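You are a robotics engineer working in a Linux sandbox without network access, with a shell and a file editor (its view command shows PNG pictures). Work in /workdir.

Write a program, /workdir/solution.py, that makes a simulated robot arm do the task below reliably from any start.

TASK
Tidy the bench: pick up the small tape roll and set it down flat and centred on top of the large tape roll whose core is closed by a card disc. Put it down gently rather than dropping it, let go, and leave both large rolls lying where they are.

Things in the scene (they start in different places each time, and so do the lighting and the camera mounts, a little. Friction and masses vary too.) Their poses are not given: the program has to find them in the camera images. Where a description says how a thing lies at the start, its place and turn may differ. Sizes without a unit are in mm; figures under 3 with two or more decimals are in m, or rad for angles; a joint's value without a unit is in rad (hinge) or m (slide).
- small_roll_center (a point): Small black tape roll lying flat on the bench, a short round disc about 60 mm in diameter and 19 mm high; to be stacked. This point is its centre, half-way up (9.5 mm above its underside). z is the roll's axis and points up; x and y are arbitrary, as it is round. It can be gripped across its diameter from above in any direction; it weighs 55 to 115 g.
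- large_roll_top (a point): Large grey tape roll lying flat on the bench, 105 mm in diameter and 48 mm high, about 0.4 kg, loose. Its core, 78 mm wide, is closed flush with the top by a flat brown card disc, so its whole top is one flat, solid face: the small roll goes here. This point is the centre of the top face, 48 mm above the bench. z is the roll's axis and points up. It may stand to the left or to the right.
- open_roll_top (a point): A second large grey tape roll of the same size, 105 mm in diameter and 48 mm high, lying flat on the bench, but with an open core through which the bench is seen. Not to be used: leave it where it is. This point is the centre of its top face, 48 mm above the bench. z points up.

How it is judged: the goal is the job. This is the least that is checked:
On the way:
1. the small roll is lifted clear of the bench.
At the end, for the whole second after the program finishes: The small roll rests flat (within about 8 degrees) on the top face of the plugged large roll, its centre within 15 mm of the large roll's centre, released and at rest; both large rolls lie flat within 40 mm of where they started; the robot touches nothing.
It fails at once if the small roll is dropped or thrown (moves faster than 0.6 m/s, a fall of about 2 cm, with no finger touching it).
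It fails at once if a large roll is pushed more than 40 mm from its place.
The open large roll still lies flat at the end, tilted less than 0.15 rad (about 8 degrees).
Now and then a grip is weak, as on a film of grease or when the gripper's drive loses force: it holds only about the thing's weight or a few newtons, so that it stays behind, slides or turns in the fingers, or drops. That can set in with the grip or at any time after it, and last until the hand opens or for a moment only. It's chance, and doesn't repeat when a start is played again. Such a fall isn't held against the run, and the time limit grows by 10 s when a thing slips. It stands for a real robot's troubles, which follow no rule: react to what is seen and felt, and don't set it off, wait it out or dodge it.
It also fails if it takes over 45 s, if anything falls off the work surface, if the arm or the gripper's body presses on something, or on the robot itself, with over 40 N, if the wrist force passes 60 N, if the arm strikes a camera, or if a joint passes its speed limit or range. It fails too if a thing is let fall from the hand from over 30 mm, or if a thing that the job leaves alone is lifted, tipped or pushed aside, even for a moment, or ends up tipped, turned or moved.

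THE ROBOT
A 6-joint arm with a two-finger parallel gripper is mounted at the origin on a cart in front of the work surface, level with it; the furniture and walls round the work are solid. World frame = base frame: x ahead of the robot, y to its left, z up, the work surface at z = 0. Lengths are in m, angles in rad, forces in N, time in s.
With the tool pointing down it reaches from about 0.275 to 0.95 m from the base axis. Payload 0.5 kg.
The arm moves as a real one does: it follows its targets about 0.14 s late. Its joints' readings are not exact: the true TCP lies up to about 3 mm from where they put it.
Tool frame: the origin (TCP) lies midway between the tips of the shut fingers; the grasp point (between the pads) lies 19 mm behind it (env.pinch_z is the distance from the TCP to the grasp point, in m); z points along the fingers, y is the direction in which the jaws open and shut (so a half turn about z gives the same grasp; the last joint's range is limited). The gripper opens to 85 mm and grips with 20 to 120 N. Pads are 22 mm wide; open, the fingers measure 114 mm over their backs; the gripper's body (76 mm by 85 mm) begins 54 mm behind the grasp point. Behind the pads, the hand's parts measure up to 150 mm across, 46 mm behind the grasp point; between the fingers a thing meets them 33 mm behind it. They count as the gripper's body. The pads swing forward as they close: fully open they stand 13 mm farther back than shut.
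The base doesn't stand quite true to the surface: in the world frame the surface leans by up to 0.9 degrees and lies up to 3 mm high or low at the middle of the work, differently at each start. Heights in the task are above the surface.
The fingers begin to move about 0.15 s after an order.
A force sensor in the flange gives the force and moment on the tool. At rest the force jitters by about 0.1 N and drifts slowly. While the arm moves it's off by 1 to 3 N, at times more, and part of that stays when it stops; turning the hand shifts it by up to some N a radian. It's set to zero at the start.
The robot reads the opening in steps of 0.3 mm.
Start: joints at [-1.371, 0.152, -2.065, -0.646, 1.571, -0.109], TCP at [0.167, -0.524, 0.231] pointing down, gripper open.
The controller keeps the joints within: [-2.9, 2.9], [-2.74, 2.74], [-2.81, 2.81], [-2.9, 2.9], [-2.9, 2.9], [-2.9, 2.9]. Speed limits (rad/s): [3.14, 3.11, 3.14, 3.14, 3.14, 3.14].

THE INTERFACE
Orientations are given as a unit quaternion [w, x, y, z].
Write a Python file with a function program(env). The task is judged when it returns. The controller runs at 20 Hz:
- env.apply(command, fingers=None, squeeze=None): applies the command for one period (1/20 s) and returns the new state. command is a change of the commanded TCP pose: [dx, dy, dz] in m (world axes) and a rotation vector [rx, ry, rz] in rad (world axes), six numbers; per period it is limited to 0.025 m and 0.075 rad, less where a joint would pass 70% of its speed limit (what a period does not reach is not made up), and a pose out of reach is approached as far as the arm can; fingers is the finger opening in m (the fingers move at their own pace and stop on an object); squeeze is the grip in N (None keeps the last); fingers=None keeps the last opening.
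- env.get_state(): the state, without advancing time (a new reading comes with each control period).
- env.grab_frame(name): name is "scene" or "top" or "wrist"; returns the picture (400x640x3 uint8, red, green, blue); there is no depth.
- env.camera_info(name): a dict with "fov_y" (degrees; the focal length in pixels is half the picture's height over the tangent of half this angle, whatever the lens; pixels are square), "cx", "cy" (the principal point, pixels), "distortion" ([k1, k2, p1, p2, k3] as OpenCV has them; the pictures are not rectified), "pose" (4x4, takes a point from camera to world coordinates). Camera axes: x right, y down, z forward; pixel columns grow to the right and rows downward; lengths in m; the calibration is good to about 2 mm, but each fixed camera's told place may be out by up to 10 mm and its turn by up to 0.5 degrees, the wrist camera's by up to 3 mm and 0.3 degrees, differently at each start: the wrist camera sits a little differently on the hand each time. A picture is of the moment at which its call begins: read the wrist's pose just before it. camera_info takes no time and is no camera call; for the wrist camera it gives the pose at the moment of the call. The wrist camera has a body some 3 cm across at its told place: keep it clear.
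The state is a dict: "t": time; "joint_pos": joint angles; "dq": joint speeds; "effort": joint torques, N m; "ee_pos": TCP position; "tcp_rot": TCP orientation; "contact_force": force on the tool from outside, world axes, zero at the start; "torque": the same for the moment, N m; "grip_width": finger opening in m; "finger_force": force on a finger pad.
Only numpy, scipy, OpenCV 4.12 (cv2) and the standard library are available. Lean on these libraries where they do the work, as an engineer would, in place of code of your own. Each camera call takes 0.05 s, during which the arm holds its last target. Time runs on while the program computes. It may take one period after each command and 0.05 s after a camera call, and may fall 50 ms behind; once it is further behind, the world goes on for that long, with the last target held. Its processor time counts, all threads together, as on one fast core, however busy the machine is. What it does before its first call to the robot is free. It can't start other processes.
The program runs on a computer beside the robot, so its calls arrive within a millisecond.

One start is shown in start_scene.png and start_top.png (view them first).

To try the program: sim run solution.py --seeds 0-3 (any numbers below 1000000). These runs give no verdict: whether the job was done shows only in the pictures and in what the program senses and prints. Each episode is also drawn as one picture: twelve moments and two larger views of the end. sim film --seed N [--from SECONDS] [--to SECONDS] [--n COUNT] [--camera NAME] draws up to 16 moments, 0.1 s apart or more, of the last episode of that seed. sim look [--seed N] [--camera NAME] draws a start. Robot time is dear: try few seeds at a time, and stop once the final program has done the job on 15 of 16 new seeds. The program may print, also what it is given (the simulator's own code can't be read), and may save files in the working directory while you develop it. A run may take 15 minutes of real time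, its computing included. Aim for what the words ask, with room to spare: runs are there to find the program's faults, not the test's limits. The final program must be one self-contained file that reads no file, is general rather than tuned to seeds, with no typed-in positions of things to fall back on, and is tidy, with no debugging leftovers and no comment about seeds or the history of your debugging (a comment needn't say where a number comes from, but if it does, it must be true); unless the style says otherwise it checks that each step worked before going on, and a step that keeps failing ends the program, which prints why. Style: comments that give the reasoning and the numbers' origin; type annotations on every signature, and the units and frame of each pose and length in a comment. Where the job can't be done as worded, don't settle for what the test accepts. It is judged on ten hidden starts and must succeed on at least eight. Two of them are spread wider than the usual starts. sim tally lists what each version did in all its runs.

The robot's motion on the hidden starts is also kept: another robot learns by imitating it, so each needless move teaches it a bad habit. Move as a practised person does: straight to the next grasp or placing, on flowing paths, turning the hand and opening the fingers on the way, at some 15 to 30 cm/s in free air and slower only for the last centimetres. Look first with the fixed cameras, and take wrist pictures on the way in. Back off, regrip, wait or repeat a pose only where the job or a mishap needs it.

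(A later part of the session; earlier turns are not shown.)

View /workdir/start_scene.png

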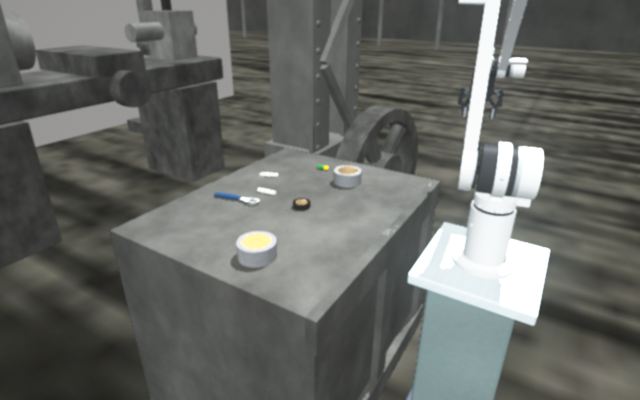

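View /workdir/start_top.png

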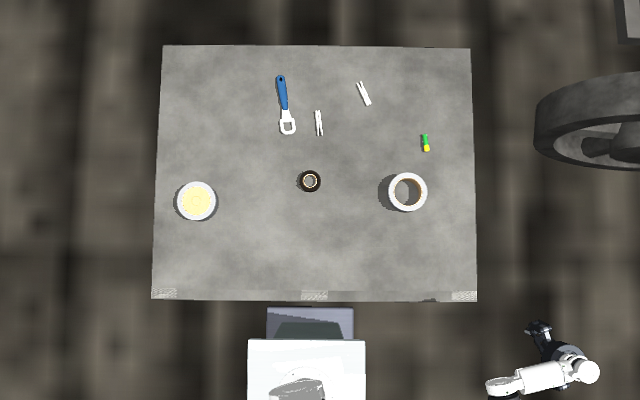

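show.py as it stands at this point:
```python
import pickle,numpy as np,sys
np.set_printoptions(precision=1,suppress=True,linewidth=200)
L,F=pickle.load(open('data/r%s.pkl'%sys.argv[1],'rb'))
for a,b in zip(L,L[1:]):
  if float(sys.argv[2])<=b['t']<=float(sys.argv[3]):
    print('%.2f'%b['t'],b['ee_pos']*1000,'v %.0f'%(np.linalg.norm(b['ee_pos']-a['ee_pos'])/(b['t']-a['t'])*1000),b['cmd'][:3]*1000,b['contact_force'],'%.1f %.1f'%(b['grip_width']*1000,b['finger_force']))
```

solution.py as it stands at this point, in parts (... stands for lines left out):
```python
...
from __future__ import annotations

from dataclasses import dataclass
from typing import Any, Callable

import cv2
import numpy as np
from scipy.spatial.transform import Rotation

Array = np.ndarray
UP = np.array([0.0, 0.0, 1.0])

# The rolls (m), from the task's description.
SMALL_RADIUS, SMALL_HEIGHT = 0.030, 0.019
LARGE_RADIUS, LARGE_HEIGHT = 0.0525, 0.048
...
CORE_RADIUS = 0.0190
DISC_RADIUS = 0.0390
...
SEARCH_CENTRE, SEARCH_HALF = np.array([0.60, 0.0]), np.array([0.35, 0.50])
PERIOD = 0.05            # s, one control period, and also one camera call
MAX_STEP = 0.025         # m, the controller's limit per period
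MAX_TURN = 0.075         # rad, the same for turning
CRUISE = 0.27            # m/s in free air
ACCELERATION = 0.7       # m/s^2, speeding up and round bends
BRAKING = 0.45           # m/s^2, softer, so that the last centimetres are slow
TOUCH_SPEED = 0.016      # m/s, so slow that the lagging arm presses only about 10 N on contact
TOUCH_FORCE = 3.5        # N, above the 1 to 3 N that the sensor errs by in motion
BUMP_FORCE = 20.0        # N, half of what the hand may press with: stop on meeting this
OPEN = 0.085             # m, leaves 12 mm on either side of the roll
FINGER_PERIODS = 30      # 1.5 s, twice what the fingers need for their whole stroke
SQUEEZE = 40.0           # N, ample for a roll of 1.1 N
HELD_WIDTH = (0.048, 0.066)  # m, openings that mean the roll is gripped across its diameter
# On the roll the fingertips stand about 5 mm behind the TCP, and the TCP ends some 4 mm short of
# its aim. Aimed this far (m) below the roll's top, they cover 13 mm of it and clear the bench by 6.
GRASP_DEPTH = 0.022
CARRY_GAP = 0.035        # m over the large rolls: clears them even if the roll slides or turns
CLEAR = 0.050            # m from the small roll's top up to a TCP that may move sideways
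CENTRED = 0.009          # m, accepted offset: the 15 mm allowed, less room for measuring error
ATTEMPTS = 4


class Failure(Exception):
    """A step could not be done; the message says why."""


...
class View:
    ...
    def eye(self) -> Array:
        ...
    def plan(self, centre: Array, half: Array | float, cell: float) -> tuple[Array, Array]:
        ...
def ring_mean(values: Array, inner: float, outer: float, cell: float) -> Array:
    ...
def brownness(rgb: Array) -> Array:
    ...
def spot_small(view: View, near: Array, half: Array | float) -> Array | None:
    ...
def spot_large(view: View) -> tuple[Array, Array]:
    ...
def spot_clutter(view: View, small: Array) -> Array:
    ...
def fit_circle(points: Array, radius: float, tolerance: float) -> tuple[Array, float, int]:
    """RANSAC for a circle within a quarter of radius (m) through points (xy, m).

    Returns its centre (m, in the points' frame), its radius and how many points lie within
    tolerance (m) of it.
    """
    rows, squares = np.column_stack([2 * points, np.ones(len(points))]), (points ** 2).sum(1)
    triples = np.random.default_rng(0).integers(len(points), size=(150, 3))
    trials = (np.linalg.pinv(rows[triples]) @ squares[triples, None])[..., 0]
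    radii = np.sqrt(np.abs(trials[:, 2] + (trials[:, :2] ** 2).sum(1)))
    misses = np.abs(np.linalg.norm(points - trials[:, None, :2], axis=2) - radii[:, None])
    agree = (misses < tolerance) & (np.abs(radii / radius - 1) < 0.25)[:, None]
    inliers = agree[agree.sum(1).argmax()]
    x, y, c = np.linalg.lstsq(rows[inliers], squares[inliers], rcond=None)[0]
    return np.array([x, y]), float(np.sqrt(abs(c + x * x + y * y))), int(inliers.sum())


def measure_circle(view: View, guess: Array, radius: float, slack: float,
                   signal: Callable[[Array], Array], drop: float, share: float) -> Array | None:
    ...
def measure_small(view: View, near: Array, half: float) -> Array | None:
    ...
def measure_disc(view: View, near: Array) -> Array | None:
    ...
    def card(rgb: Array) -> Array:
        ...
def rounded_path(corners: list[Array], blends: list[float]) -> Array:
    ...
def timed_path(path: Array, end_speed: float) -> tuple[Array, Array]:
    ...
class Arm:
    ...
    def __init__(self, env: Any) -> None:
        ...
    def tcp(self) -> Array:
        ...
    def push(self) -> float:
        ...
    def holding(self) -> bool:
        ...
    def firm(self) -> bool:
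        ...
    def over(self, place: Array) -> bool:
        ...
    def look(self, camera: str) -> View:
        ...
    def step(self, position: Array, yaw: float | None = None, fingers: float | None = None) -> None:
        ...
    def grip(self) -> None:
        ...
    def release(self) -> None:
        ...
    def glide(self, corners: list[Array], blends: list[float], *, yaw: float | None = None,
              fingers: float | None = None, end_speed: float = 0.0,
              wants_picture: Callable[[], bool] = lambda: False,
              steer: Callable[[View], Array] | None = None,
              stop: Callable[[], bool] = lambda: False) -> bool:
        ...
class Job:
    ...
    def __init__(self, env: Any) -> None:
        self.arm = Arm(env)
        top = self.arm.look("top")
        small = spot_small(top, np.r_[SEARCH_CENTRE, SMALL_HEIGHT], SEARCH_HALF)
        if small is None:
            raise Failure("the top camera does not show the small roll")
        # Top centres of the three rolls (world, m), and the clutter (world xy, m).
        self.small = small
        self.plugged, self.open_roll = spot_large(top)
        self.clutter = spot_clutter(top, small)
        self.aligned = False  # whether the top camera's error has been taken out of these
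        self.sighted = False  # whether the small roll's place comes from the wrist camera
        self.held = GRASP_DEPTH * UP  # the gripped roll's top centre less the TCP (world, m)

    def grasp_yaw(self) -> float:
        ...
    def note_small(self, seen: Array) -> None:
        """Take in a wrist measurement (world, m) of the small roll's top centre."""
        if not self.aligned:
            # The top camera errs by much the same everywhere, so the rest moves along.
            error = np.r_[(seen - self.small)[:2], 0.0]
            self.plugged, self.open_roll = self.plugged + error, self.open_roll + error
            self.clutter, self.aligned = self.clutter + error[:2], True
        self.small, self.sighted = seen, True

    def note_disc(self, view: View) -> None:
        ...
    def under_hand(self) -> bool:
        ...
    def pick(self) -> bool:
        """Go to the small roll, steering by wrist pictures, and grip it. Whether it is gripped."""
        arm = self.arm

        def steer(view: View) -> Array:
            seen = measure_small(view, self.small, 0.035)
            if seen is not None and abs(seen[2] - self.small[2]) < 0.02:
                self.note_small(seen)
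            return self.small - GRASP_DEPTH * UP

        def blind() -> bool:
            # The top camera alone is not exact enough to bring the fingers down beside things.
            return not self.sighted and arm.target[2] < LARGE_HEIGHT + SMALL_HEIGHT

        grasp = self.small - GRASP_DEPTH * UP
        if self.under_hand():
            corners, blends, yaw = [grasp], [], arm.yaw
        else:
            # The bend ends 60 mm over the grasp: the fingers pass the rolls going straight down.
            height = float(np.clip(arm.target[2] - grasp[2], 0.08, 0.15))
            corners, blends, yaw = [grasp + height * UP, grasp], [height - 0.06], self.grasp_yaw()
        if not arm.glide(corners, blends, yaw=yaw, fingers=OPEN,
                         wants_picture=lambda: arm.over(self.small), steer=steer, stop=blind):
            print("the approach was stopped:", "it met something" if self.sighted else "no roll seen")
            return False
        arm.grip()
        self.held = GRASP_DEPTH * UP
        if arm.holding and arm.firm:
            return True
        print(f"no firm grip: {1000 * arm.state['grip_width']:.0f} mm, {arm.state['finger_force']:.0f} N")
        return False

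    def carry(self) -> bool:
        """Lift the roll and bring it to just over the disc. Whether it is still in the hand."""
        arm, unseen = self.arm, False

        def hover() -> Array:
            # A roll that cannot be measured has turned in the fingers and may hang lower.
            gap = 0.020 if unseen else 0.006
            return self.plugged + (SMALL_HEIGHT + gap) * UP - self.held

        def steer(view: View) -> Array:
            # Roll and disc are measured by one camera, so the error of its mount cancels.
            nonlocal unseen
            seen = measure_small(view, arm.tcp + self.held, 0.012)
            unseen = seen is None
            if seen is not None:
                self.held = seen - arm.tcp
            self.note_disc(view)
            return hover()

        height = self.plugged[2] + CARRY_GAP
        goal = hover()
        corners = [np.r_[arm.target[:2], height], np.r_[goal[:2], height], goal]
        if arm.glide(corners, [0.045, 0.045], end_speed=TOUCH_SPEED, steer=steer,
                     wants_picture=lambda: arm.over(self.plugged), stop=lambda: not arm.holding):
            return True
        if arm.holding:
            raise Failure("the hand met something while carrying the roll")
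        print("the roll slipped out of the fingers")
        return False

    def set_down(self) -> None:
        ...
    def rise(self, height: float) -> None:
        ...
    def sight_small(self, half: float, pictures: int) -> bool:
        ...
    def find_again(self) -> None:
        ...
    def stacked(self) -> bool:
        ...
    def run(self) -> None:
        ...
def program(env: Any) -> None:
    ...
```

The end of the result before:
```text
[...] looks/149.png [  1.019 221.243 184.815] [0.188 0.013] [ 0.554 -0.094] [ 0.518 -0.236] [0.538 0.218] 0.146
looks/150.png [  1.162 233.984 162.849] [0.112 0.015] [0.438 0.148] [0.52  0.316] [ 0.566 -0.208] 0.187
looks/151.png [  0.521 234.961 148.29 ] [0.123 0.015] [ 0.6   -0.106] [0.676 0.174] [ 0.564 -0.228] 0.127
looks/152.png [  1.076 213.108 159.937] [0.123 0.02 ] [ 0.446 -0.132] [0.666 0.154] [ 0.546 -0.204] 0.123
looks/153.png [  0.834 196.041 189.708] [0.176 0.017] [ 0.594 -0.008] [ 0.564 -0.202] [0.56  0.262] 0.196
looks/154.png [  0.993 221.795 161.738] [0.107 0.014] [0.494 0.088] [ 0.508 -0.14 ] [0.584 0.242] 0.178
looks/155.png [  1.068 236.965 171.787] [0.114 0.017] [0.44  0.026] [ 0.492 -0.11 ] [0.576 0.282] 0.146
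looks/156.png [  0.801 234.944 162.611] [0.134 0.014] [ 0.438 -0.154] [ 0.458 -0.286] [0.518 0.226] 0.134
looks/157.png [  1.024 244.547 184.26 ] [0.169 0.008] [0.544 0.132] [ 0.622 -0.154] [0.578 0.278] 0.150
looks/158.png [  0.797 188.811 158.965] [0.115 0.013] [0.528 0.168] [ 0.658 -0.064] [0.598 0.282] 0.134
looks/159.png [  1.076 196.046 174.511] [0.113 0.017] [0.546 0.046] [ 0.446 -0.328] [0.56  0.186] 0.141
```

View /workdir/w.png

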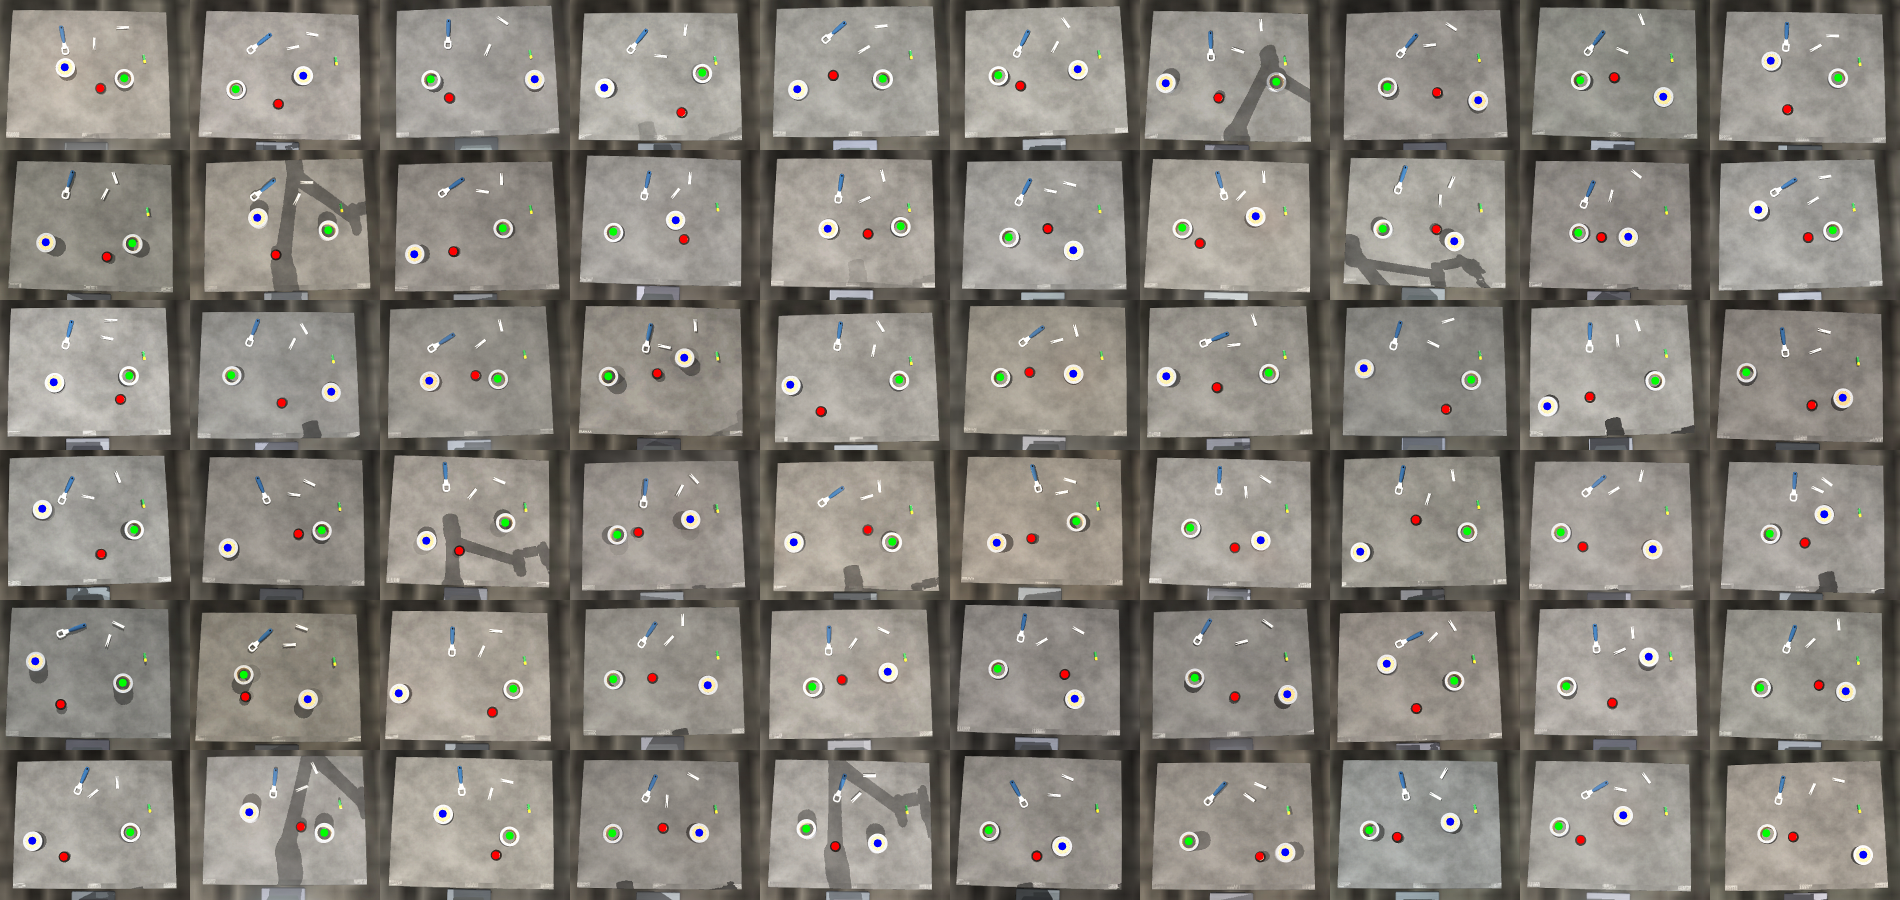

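```bash
cd /workdir; cat > marg2.py <<'E'
import pickle,glob,cv2,numpy as np,solution as S,probe
np.set_printoptions(precision=2,suppress=True,linewidth=200)
info=pickle.load(open('data/s01_918.pkl','rb'))['top_info']
rng=np.random.default_rng(0)
def maps(im,log):
    pl,o=S.View(im,info).plan(np.r_[S.SEARCH_CENTRE,.048],S.SEARCH_HALF,.002)
    b=np.ascontiguousarray(pl[...,2]); b=np.log(b+20) if log else b
    r=S.ring_mean(b,.042,.05,.002); i=r-S.ring_mean(b,0,.035,.002); u=r-S.ring_mean(b,.057,.066,.002)
    return (i+u if log<2 else np.minimum(i,u)*2),o
for log in (0,1,2):
  R=[]
  for f in sorted(glob.glob('looks/*.png')):
    im=cv2.imread(f)[...,::-1].copy(); p,o=S.spot_large(S.View(im,info))
    c,org=maps(im,log); px=lambda q:tuple(np.round((q[:2]-org)/.002).astype(int).tolist())
    val=lambda c,q:c[px(q)[1]-3:px(q)[1]+4,px(q)[0]-3:px(q)[0]+4].max()
    row=[val(c,p),val(c,o)]
    for q in (p,o): cv2.circle(c,px(q),47,0.,-1)
    row.append(c.max())
    for q in (p,o):
        m=np.zeros(im.shape[:2],np.float32); u=probe.proj(info,q)+rng.normal(0,5,2); a=rng.uniform(0,3.14); d=np.array([np.cos(a),np.sin(a)])*200
        cv2.line(m,tuple((u-d).astype(int).tolist()),tuple((u+d).astype(int).tolist()),1.,36)
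        c,_=maps((im*(1-.47*m[...,None])).astype(np.uint8),log); row.append(val(c,q))
    R.append(row)
  R=np.array(R); print(log,'min',R.min(0),'p10',np.percentile(R,10,axis=0),'med',np.median(R,0),'max',R.max(0))
E
python3 marg2.py; python3 -c "
import cv2,numpy as np
cv2.imwrite('w.png',np.hstack([cv2.resize(cv2.imread('looks/%d.png'%k)[100:280,290:470],None,fx=3,fy=3) for k in (106,151,103)]))"
```

View /workdir/w.png

```text
0 min [140.56 188.81  44.05  54.71  91.11] p10 [148.25 199.31  50.09  70.21 107.22] med [170.14 226.07  59.47 114.03 135.11] max [215.25 274.24  90.03 146.6  195.74]
1 min [0.62 0.89 0.33 0.44 0.65] p10 [0.7  1.   0.36 0.57 0.84] med [0.82 1.16 0.45 0.75 1.08] max [1.14 1.63 0.6  1.18 1.53]
2 min [0.3  0.84 0.18 0.36 0.48] p10 [0.4  0.95 0.19 0.51 0.55] med [0.56 1.09 0.26 0.68 0.81] max [0.85 1.42 0.43 0.95 1.2 ]
```

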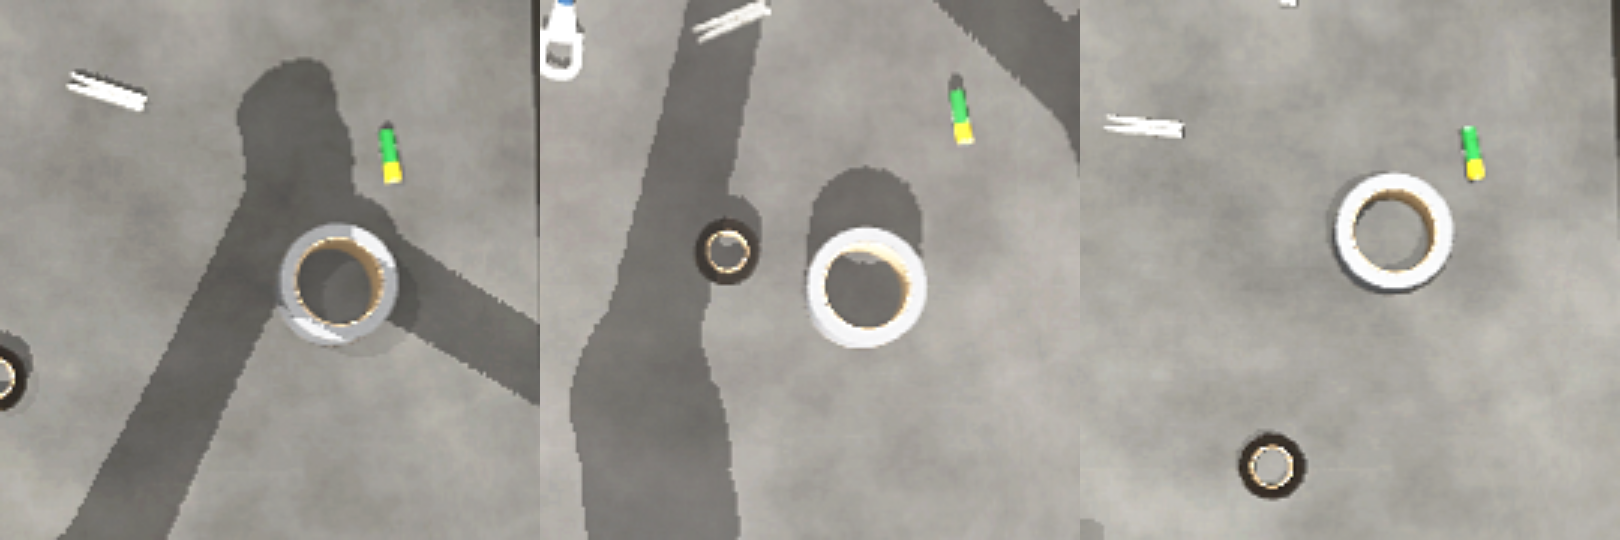

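```bash
cd /workdir; cat solution.py tail.txt > dbg.py; sim run dbg.py --seeds 113,133,103,151,123,142 | grep -v -e printed -e drawn -e rise | sed 's/measure_//' | cut -c1-120
. ./mk.sh; mk b "np.hypot(*d[:2])>0.02" 5; cat >> b.py <<'E'
_ss=Job.sight_small
Job.sight_small=lambda self,h,n: _ss(self,h,n) if h<.1 else False
E
sim run b.py --seeds 4 | grep -v measure_
```

```text
seed 113: ran (7.55 s)
  peaks (forces smoothed over 0.04 s; joint_speed as a share of its limit): {'wrist_N': 7.15, 'joint_speed': 0.36}
    grasp_yaw -> -2.1346653517942196 t=0.00 tcp [ 167.1 -523.5  230.6] w 85.5 F [0. 0. 0.] held [ 0.  0. 22.]
        small t=1.85 eye z 0.311 [ 500.6 -150.8   29. ]
        small t=2.10 eye z 0.302 [ 501.4 -148.8   28.2]
        small t=2.35 eye z 0.271 [ 502.4 -147.5   26.2]
        small t=2.60 eye z 0.213 [ 503.4 -147.    22.8]
        small t=2.85 eye z 0.166 [ 503.8 -147.1   21.3]
    pick -> True t=3.45 tcp [ 504.7 -148.1    2.3] w 57.0 F [ 2.3 -2.2  1.9] held [ 0.  0. 22.]
        small t=3.50 eye z 0.145 [ 504.1 -147.1   21.2]
        disc t=3.50 eye z 0.145 None
        small t=3.75 eye z 0.152 [ 502.9 -146.4   28. ]
        disc t=3.75 eye z 0.152 None
        small t=4.00 eye z 0.197 [ 506.  -145.8   73.2]
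        disc t=4.00 eye z 0.197 None
        small t=4.25 eye z 0.226 [ 531.2 -134.3  102.1]
        disc t=4.25 eye z 0.226 None
        small t=4.50 eye z 0.229 [ 579.3 -112.5  104.7]
        disc t=4.50 eye z 0.229 None
    carry -> True t=4.80 tcp [ 600.5 -103.    60.6] w 57.0 F [ 1.9 -3.6 -1. ] held [-0.2  1.7 17.8]
    set_down -> None t=5.45 tcp [ 603.7 -103.2   51.9] w 69.4 F [ 1.7 -2.5  0.5] held [-0.2  1.7 17.8]
        small t=6.15 eye z 0.256 [ 603.4 -101.6   68. ]
        small t=6.15 eye z 0.258 [ 603.4 -101.6   68. ]
        disc t=6.15 eye z 0.258 [604.1 -95.   49.4]
    done: the roll lies 6.7 mm from the disc's centre
    id 4108007
seed 133: ran (9.5 s)
  peaks (forces smoothed over 0.04 s; joint_speed as a share of its limit): {'wrist_N': 6.42, 'joint_speed': 0.21}
    grasp_yaw -> -1.261984029455032 t=0.00 tcp [ 167.1 -523.5  230.6] w 85.5 F [0. 0. 0.] held [ 0.  0. 22.]
        small t=2.75 eye z 0.305 [568.9 105.   23.1]
        small t=3.00 eye z 0.296 [569.3 105.9  23.8]
        small t=3.25 eye z 0.263 [569.8 107.1  22.7]
        small t=3.50 eye z 0.204 [569.9 107.9  20.4]
        small t=3.75 eye z 0.160 [569.9 108.3  18.8]
    pick -> True t=4.35 tcp [ 5.712e+02  1.077e+02 -3.000e-01] w 57.0 F [1.4 0.2 0.6] held [ 0.  0. 22.]
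        small t=5.70 eye z 0.228 [602.4 -56.9 104.5]
        disc t=5.70 eye z 0.228 [ 628.9 -175.8   49.2]
        small t=5.95 eye z 0.230 [ 615.9 -119.6  105.7]
        disc t=5.95 eye z 0.230 [ 629.5 -176.7   50.1]
        small t=6.20 eye z 0.222 [ 626.4 -163.9   98.2]
        disc t=6.20 eye z 0.222 [ 630.1 -177.4   50. ]
    carry -> True t=6.40 tcp [ 629.1 -175.9   60.7] w 57.0 F [-0.3  0.6 -1.1] held [-1.2  0.8 18.6]
    set_down -> None t=7.35 tcp [ 631.8 -178.6   47.7] w 69.9 F [ 0.6 -0.5  0.5] held [-1.2  0.8 18.6]
        small t=8.10 eye z 0.259 [ 630.8 -178.5   68.7]
        small t=8.10 eye z 0.260 [ 630.8 -178.5   68.8]
        disc t=8.10 eye z 0.260 [ 630.2 -177.8   51.3]
    done: the roll lies 1.0 mm from the disc's centre
    id 3902657
seed 103: ran (9.85 s)
  peaks (forces smoothed over 0.04 s; joint_speed as a share of its limit): {'wrist_N': 9.42, 'joint_speed': 0.32}
    grasp_yaw -> -1.2620001698729926 t=0.00 tcp [ 167.1 -523.5  230.6] w 85.5 F [0. 0. 0.] held [ 0.  0. 22.]
        small t=1.65 eye z 0.318 [ 401.9 -142.6   23.6]
        small t=1.90 eye z 0.306 [ 402.4 -141.2   23.3]
        small t=2.15 eye z 0.273 [ 403.  -140.2   21.9]
        small t=2.40 eye z 0.212 [ 403.3 -139.6   18.5]
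        small t=2.65 eye z 0.163 [ 403.5 -139.6   16.8]
    pick -> True t=3.25 tcp [ 404.5 -140.7   -2.1] w 57.0 F [0.2 0.5 3.5] held [ 0.  0. 22.]
        small t=5.10 eye z 0.228 [491.  149.4 103. ]
        disc t=5.10 eye z 0.228 None
        small t=5.35 eye z 0.229 [511.1 212.7 103.9]
        disc t=5.35 eye z 0.229 None
        small t=5.60 eye z 0.225 [527.3 261.3  98.4]
        disc t=5.60 eye z 0.225 [532.6 272.9  57.3]
    carry -> True t=6.00 tcp [534.1 272.1  63.1] w 57.0 F [ 0.5  0.2 -0.9] held [-2.9  1.4 16.2]
    set_down -> None t=7.65 tcp [536.1 271.5  45.5] w 69.9 F [ 0.9 -0.   0.6] held [-2.9  1.4 16.2]
        small t=8.45 eye z 0.266 [533.1 272.5  64.5]
        small t=8.45 eye z 0.267 [533.3 272.4  64.7]
        disc t=8.45 eye z 0.267 [534.1 277.5  46.5]
    done: the roll lies 5.1 mm from the disc's centre
    id 3696627
seed 151: ran (8.85 s)
  peaks (forces smoothed over 0.04 s; joint_speed as a share of its limit): {'wrist_N': 6.22, 'joint_speed': 0.21}
    grasp_yaw -> -0.825657231909704 t=0.00 tcp [ 167.1 -523.5  230.6] w 85.5 F [0. 0. 0.] held [ 0.  0. 22.]
        small t=2.05 eye z 0.310 [ 569.4 -113.9   24.8]
        small t=2.30 eye z 0.300 [ 570.4 -112.4   23.7]
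        small t=2.55 eye z 0.268 [ 571.3 -111.7   22.7]
        small t=2.80 eye z 0.208 [ 571.5 -111.4   20.5]
        small t=3.05 eye z 0.162 [ 571.5 -111.5   19. ]
    pick -> True t=3.65 tcp [ 5.727e+02 -1.120e+02 -1.000e-01] w 57.0 F [ 0.6 -0.7  0.4] held [ 0.  0. 22.]
        small t=4.95 eye z 0.229 [610.8  41.  104.5]
        disc t=4.95 eye z 0.229 [647.5 168.7  47.1]
        small t=5.20 eye z 0.230 [628.4 105.3 105.1]
        disc t=5.20 eye z 0.230 [647.5 169.4  46.9]
        small t=5.45 eye z 0.223 [643.  154.2  98. ]
        disc t=5.45 eye z 0.223 [647.6 169.5  47.9]
    carry -> True t=5.70 tcp [646.  166.4  57.5] w 57.0 F [-0.9 -0.2 -1.4] held [-0.4  1.4 17.5]
    set_down -> None t=6.70 tcp [648.8 167.7  45.8] w 69.9 F [-0.5 -0.6  0.6] held [-0.4  1.4 17.5]
        small t=7.45 eye z 0.257 [648.8 168.8  65.7]
        small t=7.45 eye z 0.258 [648.9 168.8  65.9]
        disc t=7.45 eye z 0.258 [647.6 169.9  48.3]
    done: the roll lies 1.7 mm from the disc's centre
    id 3555042
seed 123: ran (8.8 s)
  peaks (forces smoothed over 0.04 s; joint_speed as a share of its limit): {'wrist_N': 5.04, 'joint_speed': 0.19}
    grasp_yaw -> -1.2620151793888015 t=0.00 tcp [ 167.1 -523.5  230.6] w 85.5 F [0. 0. 0.] held [ 0.  0. 22.]
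        small t=2.45 eye z 0.308 [587.7   1.   28. ]
        small t=2.70 eye z 0.301 [588.5   1.9  28.6]
        small t=2.95 eye z 0.274 [589.3   2.9  27.5]
        small t=3.20 eye z 0.216 [589.8   3.5  25. ]
        small t=3.45 eye z 0.169 [589.8   3.7  23.3]
    pick -> True t=4.05 tcp [591.    3.2   4.3] w 56.7 F [ 0.5  0.4 -0.6] held [ 0.  0. 22.]
        small t=4.90 eye z 0.227 [610.8 -32.1 102.8]
        disc t=4.90 eye z 0.227 [ 673.2 -142.    50.1]
        small t=5.15 eye z 0.231 [641.9 -86.5 106.5]
        disc t=5.15 eye z 0.231 [ 673.8 -143.    51.2]
        small t=5.40 eye z 0.228 [ 667.  -127.6  102.1]
        disc t=5.40 eye z 0.228 [ 674.5 -144.1   51.2]
    carry -> True t=5.65 tcp [ 673.4 -142.9   61.8] w 56.7 F [ 0.3 -0.6 -1.4] held [-1.1  1.4 17.2]
    set_down -> None t=6.65 tcp [ 676.2 -145.7   49.4] w 69.7 F [ 0.3 -0.3  0.2] held [-1.1  1.4 17.2]
        small t=7.40 eye z 0.260 [ 675.4 -145.3   69.6]
        small t=7.40 eye z 0.262 [ 675.4 -145.3   69.7]
        disc t=7.40 eye z 0.262 [ 674.7 -144.5   52.5]
    done: the roll lies 1.0 mm from the disc's centre
    id 3852302
seed 142: ran (13.6 s)
  peaks (forces smoothed over 0.04 s; joint_speed as a share of its limit): {'wrist_N': 8.69, 'joint_speed': 0.31}
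    grasp_yaw -> -1.2620004074662496 t=0.00 tcp [ 167.1 -523.5  230.6] w 85.5 F [0. 0. 0.] held [ 0.  0. 22.]
        small t=1.60 eye z 0.318 [ 405.8 -154.4   27.5]
        small t=1.85 eye z 0.305 [ 406.5 -152.7   26.9]
        small t=2.10 eye z 0.273 [ 407.2 -151.4   24.5]
        small t=2.35 eye z 0.211 [ 407.4 -151.1   21.5]
        small t=2.60 eye z 0.164 [ 407.4 -151.2   19.8]
    pick -> True t=3.20 tcp [ 408.6 -152.2    0.9] w 57.0 F [-0.6  0.7  4.1] held [ 0.  0. 22.]
    the roll slipped out of the fingers
    carry -> False t=3.65 tcp [ 409.4 -152.5   33. ] w 40.1 F [0.1 0.4 0.4] held [ 0.  0. 22.]
        small t=4.15 eye z 0.193 None
        small t=4.15 eye z 0.193 [ 406.1 -151.    20.7]
        small t=4.15 eye z 0.193 None
        small t=4.15 eye z 0.193 [ 406.  -151.    20.5]
        disc t=4.15 eye z 0.193 None
    find_again -> None t=4.20 tcp [ 407.5 -150.4   50.8] w 73.3 F [ 0.4 -0.1 -0.3] held [ 0.  0. 22.]
        small t=4.30 eye z 0.193 [ 406.  -151.    20.6]
        small t=4.55 eye z 0.187 [ 406.1 -151.    20.5]
        small t=4.80 eye z 0.152 [ 406.  -151.2   19.5]
    pick -> True t=5.30 tcp [ 4.071e+02 -1.515e+02  1.000e-01] w 57.0 F [-0.4  0.9  3.7] held [ 0.  0. 22.]
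    the roll slipped out of the fingers
    carry -> False t=5.75 tcp [ 408.  -152.6   32.4] w 39.1 F [-0.3 -0.3 -0.1] held [ 0.  0. 22.]
        small t=6.30 eye z 0.193 None
        small t=6.30 eye z 0.193 [ 404.9 -151.9   20.4]
        small t=6.30 eye z 0.193 None
        small t=6.30 eye z 0.193 [ 404.9 -151.8   20.4]
        disc t=6.30 eye z 0.193 None
    find_again -> None t=6.35 tcp [ 405.7 -151.3   50.3] w 79.3 F [ 0.  -0.3  0.2] held [ 0.  0. 22.]
        small t=6.45 eye z 0.193 [ 404.9 -151.9   20.5]
        small t=6.70 eye z 0.187 [ 405.  -151.9   20.3]
        small t=6.95 eye z 0.152 [ 404.9 -152.1   19.4]
    pick -> True t=7.45 tcp [ 405.9 -152.4   -0. ] w 57.0 F [-0.7  0.7  3.8] held [ 0.  0. 22.]
        small t=9.60 eye z 0.228 [475.7 224.  103.5]
        disc t=9.60 eye z 0.228 None
        small t=9.85 eye z 0.229 [488.5 287.6 104.9]
        disc t=9.85 eye z 0.229 None
        small t=10.10 eye z 0.220 [497.4 332.2  95.3]
        disc t=10.10 eye z 0.220 [498.6 344.7  54.8]
    carry -> True t=10.45 tcp [499.7 343.3  58.7] w 57.0 F [ 0.3  0.3 -1.5] held [-1.8  0.1 18.2]
    set_down -> None t=11.45 tcp [501.1 344.7  51.6] w 69.7 F [0.  0.  0.6] held [-1.8  0.1 18.2]
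        small t=12.20 eye z 0.263 [499.5 345.   72. ]
        small t=12.20 eye z 0.265 [499.5 345.   72. ]
        disc t=12.20 eye z 0.265 [498.6 345.4  54.4]
    done: the roll lies 1.0 mm from the disc's centre
    id 3877194
6 run
seed 4: ran (16.15 s)
  peaks (forces smoothed over 0.04 s; joint_speed as a share of its limit): {'wrist_N': 8.64, 'joint_speed': 0.31}
  printed:
    grasp_yaw -> -1.2620026135646123 t=0.00 tcp [ 167.1 -523.5  230.6] w 85.5 F [0. 0. 0.] held [ 0.  0. 22.]
    pick -> True t=3.75 tcp [439.6   2.9   1.9] w 57.2 F [0.2 0.7 4.3] held [ 0.  0. 22.]
    SABOTAGE 4.55
    the roll slipped out of the fingers
    carry -> False t=5.10 tcp [ 515.2 -149.1   85.4] w 34.2 F [ 0.8  0.6 -0.9] held [ 0.  0. 22.]
    rise -> None t=6.35 tcp [ 524.6 -174.4  145.5] w 85.0 F [-0.6 -0.5  0.1] held [ 0.  0. 22.]
    find_again -> None t=8.35 tcp [ 156.8 -314.7  201.1] w 85.0 F [-0.2  0.4 -0.1] held [ 0.  0. 22.]
    grasp_yaw -> -1.2620026135646123 t=8.35 tcp [ 156.8 -314.7  201.1] w 85.0 F [-0.2  0.4 -0.1] held [ 0.  0. 22.]
    pick -> True t=11.35 tcp [495.7 -95.1   1.6] w 57.0 F [0.4 0.3 1.2] held [ 0.  0. 22.]
    carry -> True t=13.10 tcp [ 584.1 -285.    59.6] w 57.0 F [ 0.2  0.4 -1.3] held [-1.3  0.8 18. ]
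    set_down -> None t=14.00 tcp [ 586.1 -289.    47.9] w 69.9 F [0.5 0.3 0.5] held [-1.3  0.8 18. ]
    rise -> None t=14.75 tcp [ 585.6 -288.7  115.7] w 85.0 F [ 0.4 -0.2  0.1] held [-1.3  0.8 18. ]
    done: the roll lies 0.4 mm from the disc's centre
    id 4070557
seed 4 drawn, picture: /workdir/pics/film_39_4.png
1 run
```

```bash
cd /workdir; python3 show.py 3877194 3.1 3.7; python3 show.py 3877194 5.2 5.8; python3 - <<'E'
import pickle,numpy as np,cv2
rows=[]
for k in (4108007,3696627,3877194):
    L,F=pickle.load(open('data/r%d.pkl'%k,'rb'))
    rows.append(np.hstack([cv2.resize(f[2][110:370,190:450,::-1],None,fx=1.8,fy=1.8) for f in F[-5:-1]]))
cv2.imwrite('w.png',np.vstack(rows))
E
```

View /workdir/w.png

```text
3.10 [ 407.6 -151.7    0.4] v 4 [0. 0. 0.] [ 0.1 -0.   0.4] 65.8 0.0
3.15 [ 407.7 -151.8    0.3] v 3 [0. 0. 0.] [-1.4  0.5  2. ] 58.5 1.6
3.20 [ 408.6 -152.2    0.9] v 22 [0. 0. 0.] [-0.6  0.7  4.1] 57.0 41.5
3.25 [ 408.6 -152.2    0.9] v 1 [0.  0.  1.6] [-0.7  0.5  3.9] 57.0 41.8
3.30 [ 408.6 -152.2    0.9] v 0 [0.  0.  1.9] [-0.6  0.5  4.7] 57.0 41.8
3.35 [ 408.3 -152.     0.6] v 9 [0.  0.  4.4] [ 0.6 -0.5  3.9] 57.0 43.4
3.40 [ 407.1 -151.4    0.6] v 26 [0.  0.  6.1] [-0.3  0.5 -1.9] 58.0 13.6
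3.45 [ 406.8 -151.2    2.7] v 44 [0.  0.  7.9] [-0.4  0.2 -1.6] 58.5 3.5
3.50 [ 407.6 -151.7    7.7] v 102 [0.  0.  9.6] [-0.8  0.7 -0.6] 58.5 1.1
3.55 [ 408.6 -152.2   14.7] v 141 [ 0.   0.1 10.9] [ 0.   0.5 -0.9] 55.4 0.0
3.60 [ 409.  -152.4   23.2] v 171 [ 0.2  1.1 10.1] [-0.2  0.6 -0.6] 47.9 0.0
3.65 [ 409.4 -152.5   33. ] v 196 [0. 0. 0.] [0.1 0.4 0.4] 40.1 0.0
3.70 [ 410.6 -152.8   42.7] v 195 [0. 0. 0.] [-0.5 -0.1  1.2] 32.1 0.0
5.20 [ 406.2 -150.6   -0.4] v 9 [0. 0. 0.] [ 0.3 -0.2  0.3] 65.8 0.0
5.25 [ 406.4 -150.9   -0.4] v 8 [0. 0. 0.] [0.5 2.3 2.6] 58.5 1.2
5.30 [ 407.1 -151.5    0.1] v 20 [0. 0. 0.] [-0.4  0.9  3.7] 57.0 41.7
5.35 [ 407.1 -151.6    0.2] v 2 [0.  0.  1.6] [-0.1  0.9  2.8] 57.0 41.9
5.40 [ 407.1 -151.6    0.1] v 1 [0.  0.  1.9] [0.4 0.8 3. ] 57.0 41.9
5.45 [ 407.  -151.7    0.1] v 2 [0.  0.  4.4] [1.7 0.2 6.4] 57.0 42.3
5.50 [ 405.9 -151.2    0.1] v 23 [0.  0.  6.1] [-1.   0.5 -1.6] 57.0 42.3
5.55 [ 405.3 -151.     2.1] v 41 [0.  0.  7.9] [-1.   0.5 -1.9] 58.0 14.0
5.60 [ 406.1 -151.6    7.1] v 101 [0.  0.  9.6] [ 0.1  1.1 -0.6] 58.0 4.8
5.65 [ 407.1 -152.1   14.1] v 142 [ 0.   0.1 11. ] [0.4 0.4 0.2] 54.6 0.0
5.70 [ 407.6 -152.4   22.6] v 171 [ 0.2  1.  10.1] [-0.5 -0.9 -0.6] 46.9 0.0
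5.75 [ 408.  -152.6   32.4] v 196 [0. 0. 0.] [-0.3 -0.3 -0.1] 39.1 0.0
5.80 [ 409.1 -153.2   42.1] v 196 [0. 0. 0.] [-0.4  0.2  0.7] 31.3 0.0
```

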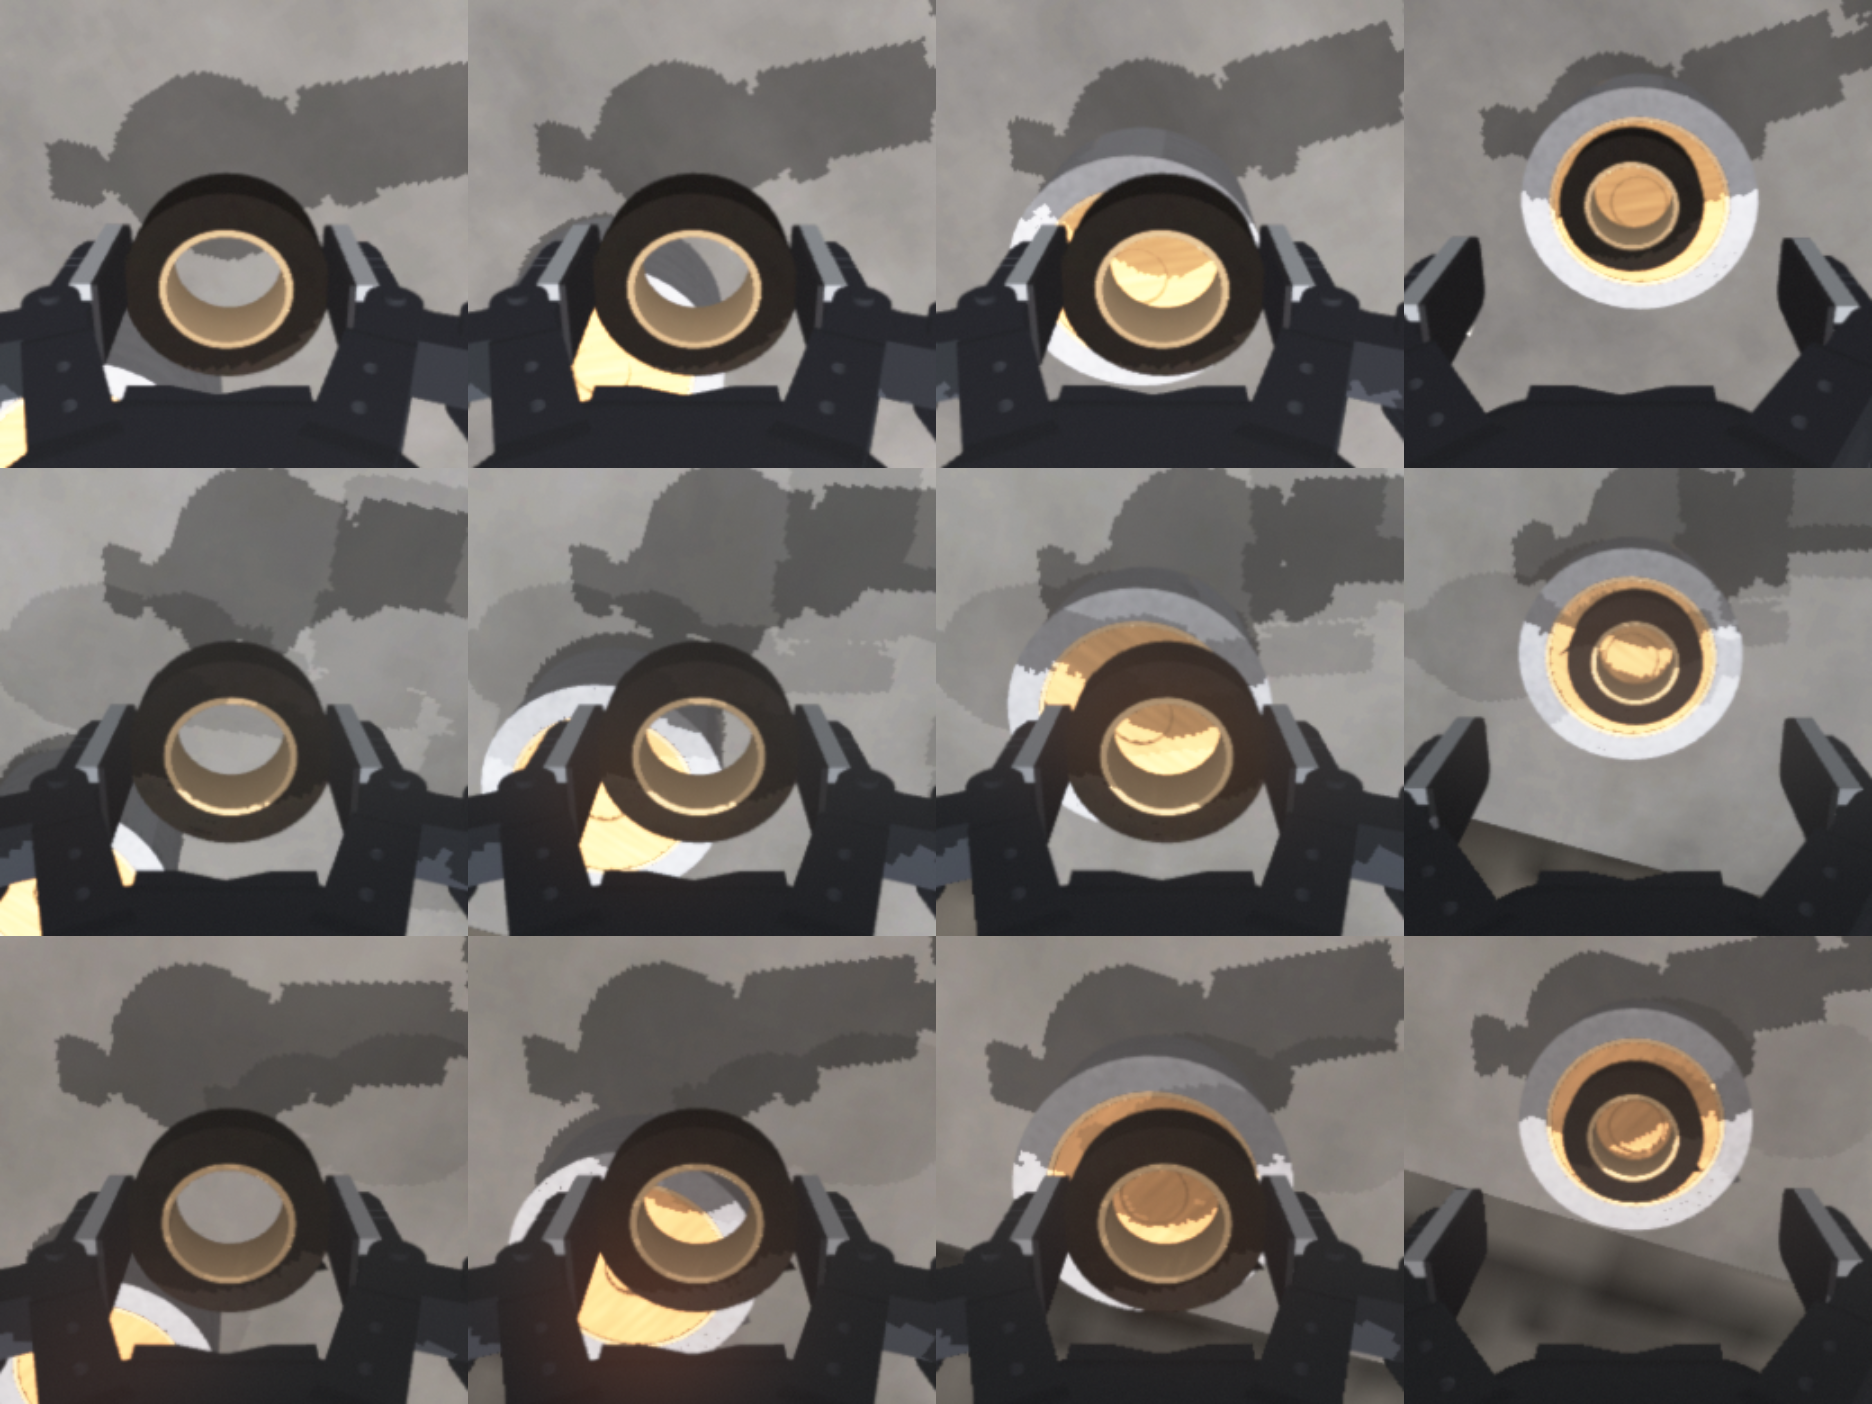

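```bash
cd /workdir; python3 - <<'E'
s=open('solution.py').read()
def rep(a,b):
    global s
    assert s.count(a)==1,a
    s=s.replace(a,b)
rep("from scipy.spatial","from scipy.optimize import least_squares\nfrom scipy.spatial")
rep("ATTEMPTS = 4","ATTEMPTS = 6             # a regrip takes 2 to 5 s, so these fit in the 45 s allowed")
rep('''    inliers = agree[agree.sum(1).argmax()]
    x, y, c = np.linalg.lstsq(rows[inliers], squares[inliers], rcond=None)[0]
    return np.array([x, y]), float(np.sqrt(abs(c + x * x + y * y))), int(inliers.sum())
''','''    best = agree.sum(1).argmax()
    inliers = points[agree[best]]

    def errors(circle: Array) -> Array:
        # The expected radius weighs as much as one point: that steadies the fit to a short
        # arc, which says little of the radius, and hardly affects a full circle.
        return np.r_[np.linalg.norm(inliers - circle[:2], axis=1), radius] - circle[2]

    circle = least_squares(errors, np.r_[trials[best, :2], radii[best]], method="lm").x
    return circle[:2], float(circle[2]), len(inliers)
''')
rep('''        self.aligned = False  # whether the top camera's error has been taken out of these
''','''        self.untouched = True  # whether the small roll still lies where the top camera saw it
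''')
rep('''        if not self.aligned:
            # The top camera errs by much the same everywhere, so the rest moves along.
            error = np.r_[(seen - self.small)[:2], 0.0]
''','''        if self.untouched:
            # The top camera errs by much the same everywhere, so the rest moves along.
            error = seen - self.small
''')
rep("            self.clutter, self.aligned = self.clutter + error[:2], True\n","            self.clutter = self.clutter + error[:2]\n")
rep('''        arm.grip()
        self.held = GRASP_DEPTH * UP
''','''        arm.grip()
        self.held, self.untouched = GRASP_DEPTH * UP, False
''')
a=s.index("    def carry("); b=s.index("    def rise(")
s=s[:a]+'''    def hover(self, gap: float) -> Array:
        """The TCP (world, m) that holds the roll centred, a gap (m) over the disc."""
        return self.plugged + (SMALL_HEIGHT + gap) * UP - self.held

    def aim_at_disc(self, view: View) -> Array:
        """Measure held roll and disc; returns the TCP (world, m) at which to start setting down.

        One camera measures both, so the error of its mount cancels.
        """
        self.note_disc(view)
        seen = measure_small(view, self.arm.tcp + self.held, 0.012)
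        if seen is None:
            # A roll that cannot be measured may have turned in the fingers and hang lower.
            return self.hover(0.020)
        self.held = seen - self.arm.tcp
        return self.hover(HOVER_GAP)

    def carry(self) -> bool:
        """Lift the roll and bring it to just over the disc. Whether it is still in the hand."""
        arm = self.arm
        height, goal = self.plugged[2] + CARRY_GAP, self.hover(HOVER_GAP)
        corners = [np.r_[arm.target[:2], height], np.r_[goal[:2], height], goal]
        if arm.glide(corners, [0.045, 0.045], end_speed=TOUCH_SPEED, steer=self.aim_at_disc,
                     wants_picture=lambda: arm.over(self.plugged), stop=lambda: not arm.holding):
            return True
        if arm.holding:
            raise Failure("the hand met something while carrying the roll")
        print("the roll slipped out of the fingers")
        return False

    def set_down(self) -> None:
        """Lower the roll until it is felt to rest on the disc, and let go."""
        arm = self.arm
        # The hand may have hidden the disc until now: trim the last millimetres on the way down.
        aim = self.aim_at_disc(arm.look("wrist"))
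        # At this height (world z, m) even the fingertips would have met the disc.
        lowest = self.plugged[2] - 0.02
        recent = [arm.push]
        while arm.holding and arm.push - np.median(recent) < TOUCH_FORCE:
            if arm.target[2] < lowest:
                raise Failure("no support was felt where the card disc should be")
            recent = recent[-7:] + [arm.push]
            arm.step(arm.target + np.r_[0.4 * (aim - arm.target)[:2], -TOUCH_SPEED * PERIOD])
        # The target has run ahead of the hand: take that back, so as not to press on.
        arm.step(np.r_[arm.target[:2], arm.tcp[2]], fingers=OPEN)
        arm.release()

'''+s[b:]
rep("CLEAR = 0.050","HOVER_GAP = 0.006        # m over the disc, where the slow descent begins: twice the height's error\nCLEAR = 0.050")
rep("# m over the large rolls: clears them even if the roll slides or turns","# m, TCP over the large rolls: clears them even if the roll slides or turns")
open('solution.py','w').write(s)
E
cat solution.py tail.txt > dbg.py; sim run dbg.py --seeds 113,103,134,144 | grep -v -e printed -e drawn -e rise | sed 's/measure_//' | cut -c1-120
```

```text
seed 113: ran (8.3 s)
  peaks (forces smoothed over 0.04 s; joint_speed as a share of its limit): {'wrist_N': 8.83, 'joint_speed': 0.36}
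    grasp_yaw -> -2.1346653517942196 t=0.00 tcp [ 167.1 -523.5  230.6] w 85.5 F [0. 0. 0.] held [ 0.  0. 22.]
        small t=1.85 eye z 0.311 [ 500.6 -150.7   28.9]
        small t=2.10 eye z 0.302 [ 501.4 -148.8   28.3]
        small t=2.35 eye z 0.271 [ 502.4 -147.5   26.2]
        small t=2.60 eye z 0.213 [ 503.4 -147.1   22.9]
        small t=2.85 eye z 0.166 [ 503.8 -147.1   21.3]
    pick -> True t=3.45 tcp [ 504.7 -148.1    2.3] w 57.0 F [ 2.3 -2.2  1.9] held [ 0.  0. 22.]
        disc t=3.50 eye z 0.145 None
        small t=3.50 eye z 0.145 [ 504.  -147.1   21.2]
        disc t=3.75 eye z 0.152 None
        small t=3.75 eye z 0.152 [ 502.9 -146.4   28. ]
        disc t=4.00 eye z 0.198 None
        small t=4.00 eye z 0.198 [ 505.8 -146.    73.9]
        disc t=4.25 eye z 0.228 None
        small t=4.25 eye z 0.228 [ 529.3 -134.5  103.7]
        disc t=4.50 eye z 0.233 None
        small t=4.50 eye z 0.233 [ 578.1 -111.5  108. ]
        disc t=4.75 eye z 0.212 [604.2 -95.7  52.6]
        small t=4.75 eye z 0.212 [602.3 -98.6  87.5]
    carry -> True t=5.00 tcp [604.5 -98.9  58.7] w 57.0 F [ 1.9 -3.4 -0.4] held [-0.1  1.7 17.7]
        disc t=5.00 eye z 0.201 [604.5 -95.6  51.1]
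        small t=5.00 eye z 0.201 [604.5 -97.2  76.5]
    set_down -> None t=6.15 tcp [605.2 -97.9  48.4] w 69.9 F [ 2.5 -2.6  0.4] held [-0.1  1.7 17.8]
        small t=6.90 eye z 0.259 [605.  -96.3  68.1]
        small t=6.90 eye z 0.261 [605.  -96.3  68.3]
        disc t=6.90 eye z 0.261 [604.2 -95.1  50. ]
    done: the roll lies 1.5 mm from the disc's centre
    id 4108007
seed 103: ran (9.4 s)
  peaks (forces smoothed over 0.04 s; joint_speed as a share of its limit): {'wrist_N': 8.06, 'joint_speed': 0.32}
    grasp_yaw -> -1.2620001698729926 t=0.00 tcp [ 167.1 -523.5  230.6] w 85.5 F [0. 0. 0.] held [ 0.  0. 22.]
        small t=1.65 eye z 0.318 [ 401.9 -142.6   23.5]
        small t=1.90 eye z 0.306 [ 402.4 -141.2   23.3]
        small t=2.15 eye z 0.273 [ 403.  -140.2   22. ]
        small t=2.40 eye z 0.212 [ 403.3 -139.6   18.6]
        small t=2.65 eye z 0.163 [ 403.5 -139.6   16.9]
    pick -> True t=3.25 tcp [ 404.5 -140.7   -2. ] w 57.0 F [0.2 0.5 3.6] held [ 0.  0. 22.]
        disc t=5.10 eye z 0.226 None
        small t=5.10 eye z 0.226 [491.9 151.2 101.3]
        disc t=5.35 eye z 0.227 None
        small t=5.35 eye z 0.227 [512.1 214.6 102.2]
        disc t=5.60 eye z 0.223 [533.8 276.2  49.9]
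        small t=5.60 eye z 0.223 [528.7 263.5  97.1]
    carry -> True t=5.95 tcp [535.1 275.   57.2] w 57.5 F [ 0.1  0.1 -0.7] held [-2.8  1.2 16.9]
        disc t=5.95 eye z 0.200 [534.4 277.2  46.9]
        small t=5.95 eye z 0.200 [532.6 275.8  74.7]
    set_down -> None t=7.25 tcp [537.5 275.9  43.9] w 69.9 F [0.7 0.  0.3] held [-2.5  0.8 17.5]
        small t=8.00 eye z 0.256 [534.8 277.   64.4]
        small t=8.00 eye z 0.257 [534.8 277.   64.3]
        disc t=8.00 eye z 0.257 [534.1 277.5  46.6]
    done: the roll lies 0.8 mm from the disc's centre
    id 3696627
seed 134: ran (9.05 s)
  peaks (forces smoothed over 0.04 s; joint_speed as a share of its limit): {'wrist_N': 7.24, 'joint_speed': 0.2}
    grasp_yaw -> -1.2620103585806608 t=0.00 tcp [ 167.1 -523.5  230.6] w 85.5 F [0. 0. 0.] held [ 0.  0. 22.]
        small t=2.10 eye z 0.310 [583.7 -97.9  25. ]
        small t=2.35 eye z 0.301 [585.8 -94.9  22.5]
        small t=2.60 eye z 0.270 [586.5 -93.1  18.7]
        small t=2.85 eye z 0.209 [586.5 -92.8  15.8]
        small t=3.10 eye z 0.160 [586.6 -92.8  14.6]
    pick -> True t=3.70 tcp [587.7 -93.4  -4.6] w 57.2 F [ 1.4  0.5 -0.1] held [ 0.  0. 22.]
        disc t=5.40 eye z 0.222 None
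        small t=5.40 eye z 0.222 [540.4 168.1  98.9]
        disc t=5.65 eye z 0.224 None
        small t=5.65 eye z 0.224 [529.  233.1 100.6]
        disc t=5.90 eye z 0.219 [517.1 303.6  44.4]
        small t=5.90 eye z 0.219 [519.7 284.   95.1]
    carry -> True t=6.15 tcp [516.  298.7  54.3] w 57.2 F [ 0.2 -0.  -1.2] held [ 0.7  1.6 18.4]
        disc t=6.15 eye z 0.197 [517.2 302.5  48.1]
        small t=6.15 eye z 0.197 [516.9 300.2  72.7]
    set_down -> None t=6.90 tcp [517.3 300.7  46.2] w 69.9 F [ 0.5 -0.1  1. ] held [ 0.8  1.5 18.4]
        small t=7.65 eye z 0.257 [518.  302.2  66.8]
        small t=7.65 eye z 0.258 [518.  302.3  66.7]
        disc t=7.65 eye z 0.258 [517.  302.5  49.8]
    done: the roll lies 1.0 mm from the disc's centre
    id 4102786
seed 144: ran (9.1 s)
  peaks (forces smoothed over 0.04 s; joint_speed as a share of its limit): {'wrist_N': 5.83, 'joint_speed': 0.21}
    grasp_yaw -> -1.2620045949920566 t=0.00 tcp [ 167.1 -523.5  230.6] w 85.5 F [0. 0. 0.] held [ 0.  0. 22.]
        small t=2.40 eye z 0.307 [573.3  18.7  23.8]
        small t=2.65 eye z 0.299 [573.9  19.9  24.4]
        small t=2.90 eye z 0.270 [574.8  21.3  23.5]
        small t=3.15 eye z 0.211 [575.3  22.2  21.1]
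        small t=3.40 eye z 0.164 [575.5  22.3  19.9]
    pick -> True t=3.95 tcp [576.4  21.8   1.1] w 57.2 F [1.  0.7 0.4] held [ 0.  0. 22.]
        disc t=5.15 eye z 0.230 [ 607.  -227.4   46. ]
        small t=5.15 eye z 0.230 [ 594.1 -105.3  105.1]
        disc t=5.40 eye z 0.230 [ 607.3 -227.7   46.6]
        small t=5.40 eye z 0.230 [ 602.1 -169.8  105.2]
        disc t=5.65 eye z 0.220 [ 608.2 -228.9   47.4]
        small t=5.65 eye z 0.220 [ 606.2 -214.4   94.4]
    carry -> True t=5.90 tcp [ 607.2 -228.2   56.4] w 57.2 F [ 0.5  0.2 -1.4] held [-0.7  1.8 16.7]
        disc t=5.90 eye z 0.199 [ 608.4 -229.6   49.7]
        small t=5.90 eye z 0.199 [ 606.6 -226.6   73.4]
    set_down -> None t=6.95 tcp [ 609.8 -232.    46. ] w 69.9 F [0.3 0.3 0.5] held [-0.6  1.6 16.9]
        small t=7.70 eye z 0.258 [ 609.  -230.3   63.5]
        small t=7.70 eye z 0.260 [ 608.9 -230.2   63.4]
        disc t=7.70 eye z 0.260 [ 608.5 -229.6   49. ]
    done: the roll lies 0.7 mm from the disc's centre
    id 3914729
4 run
```

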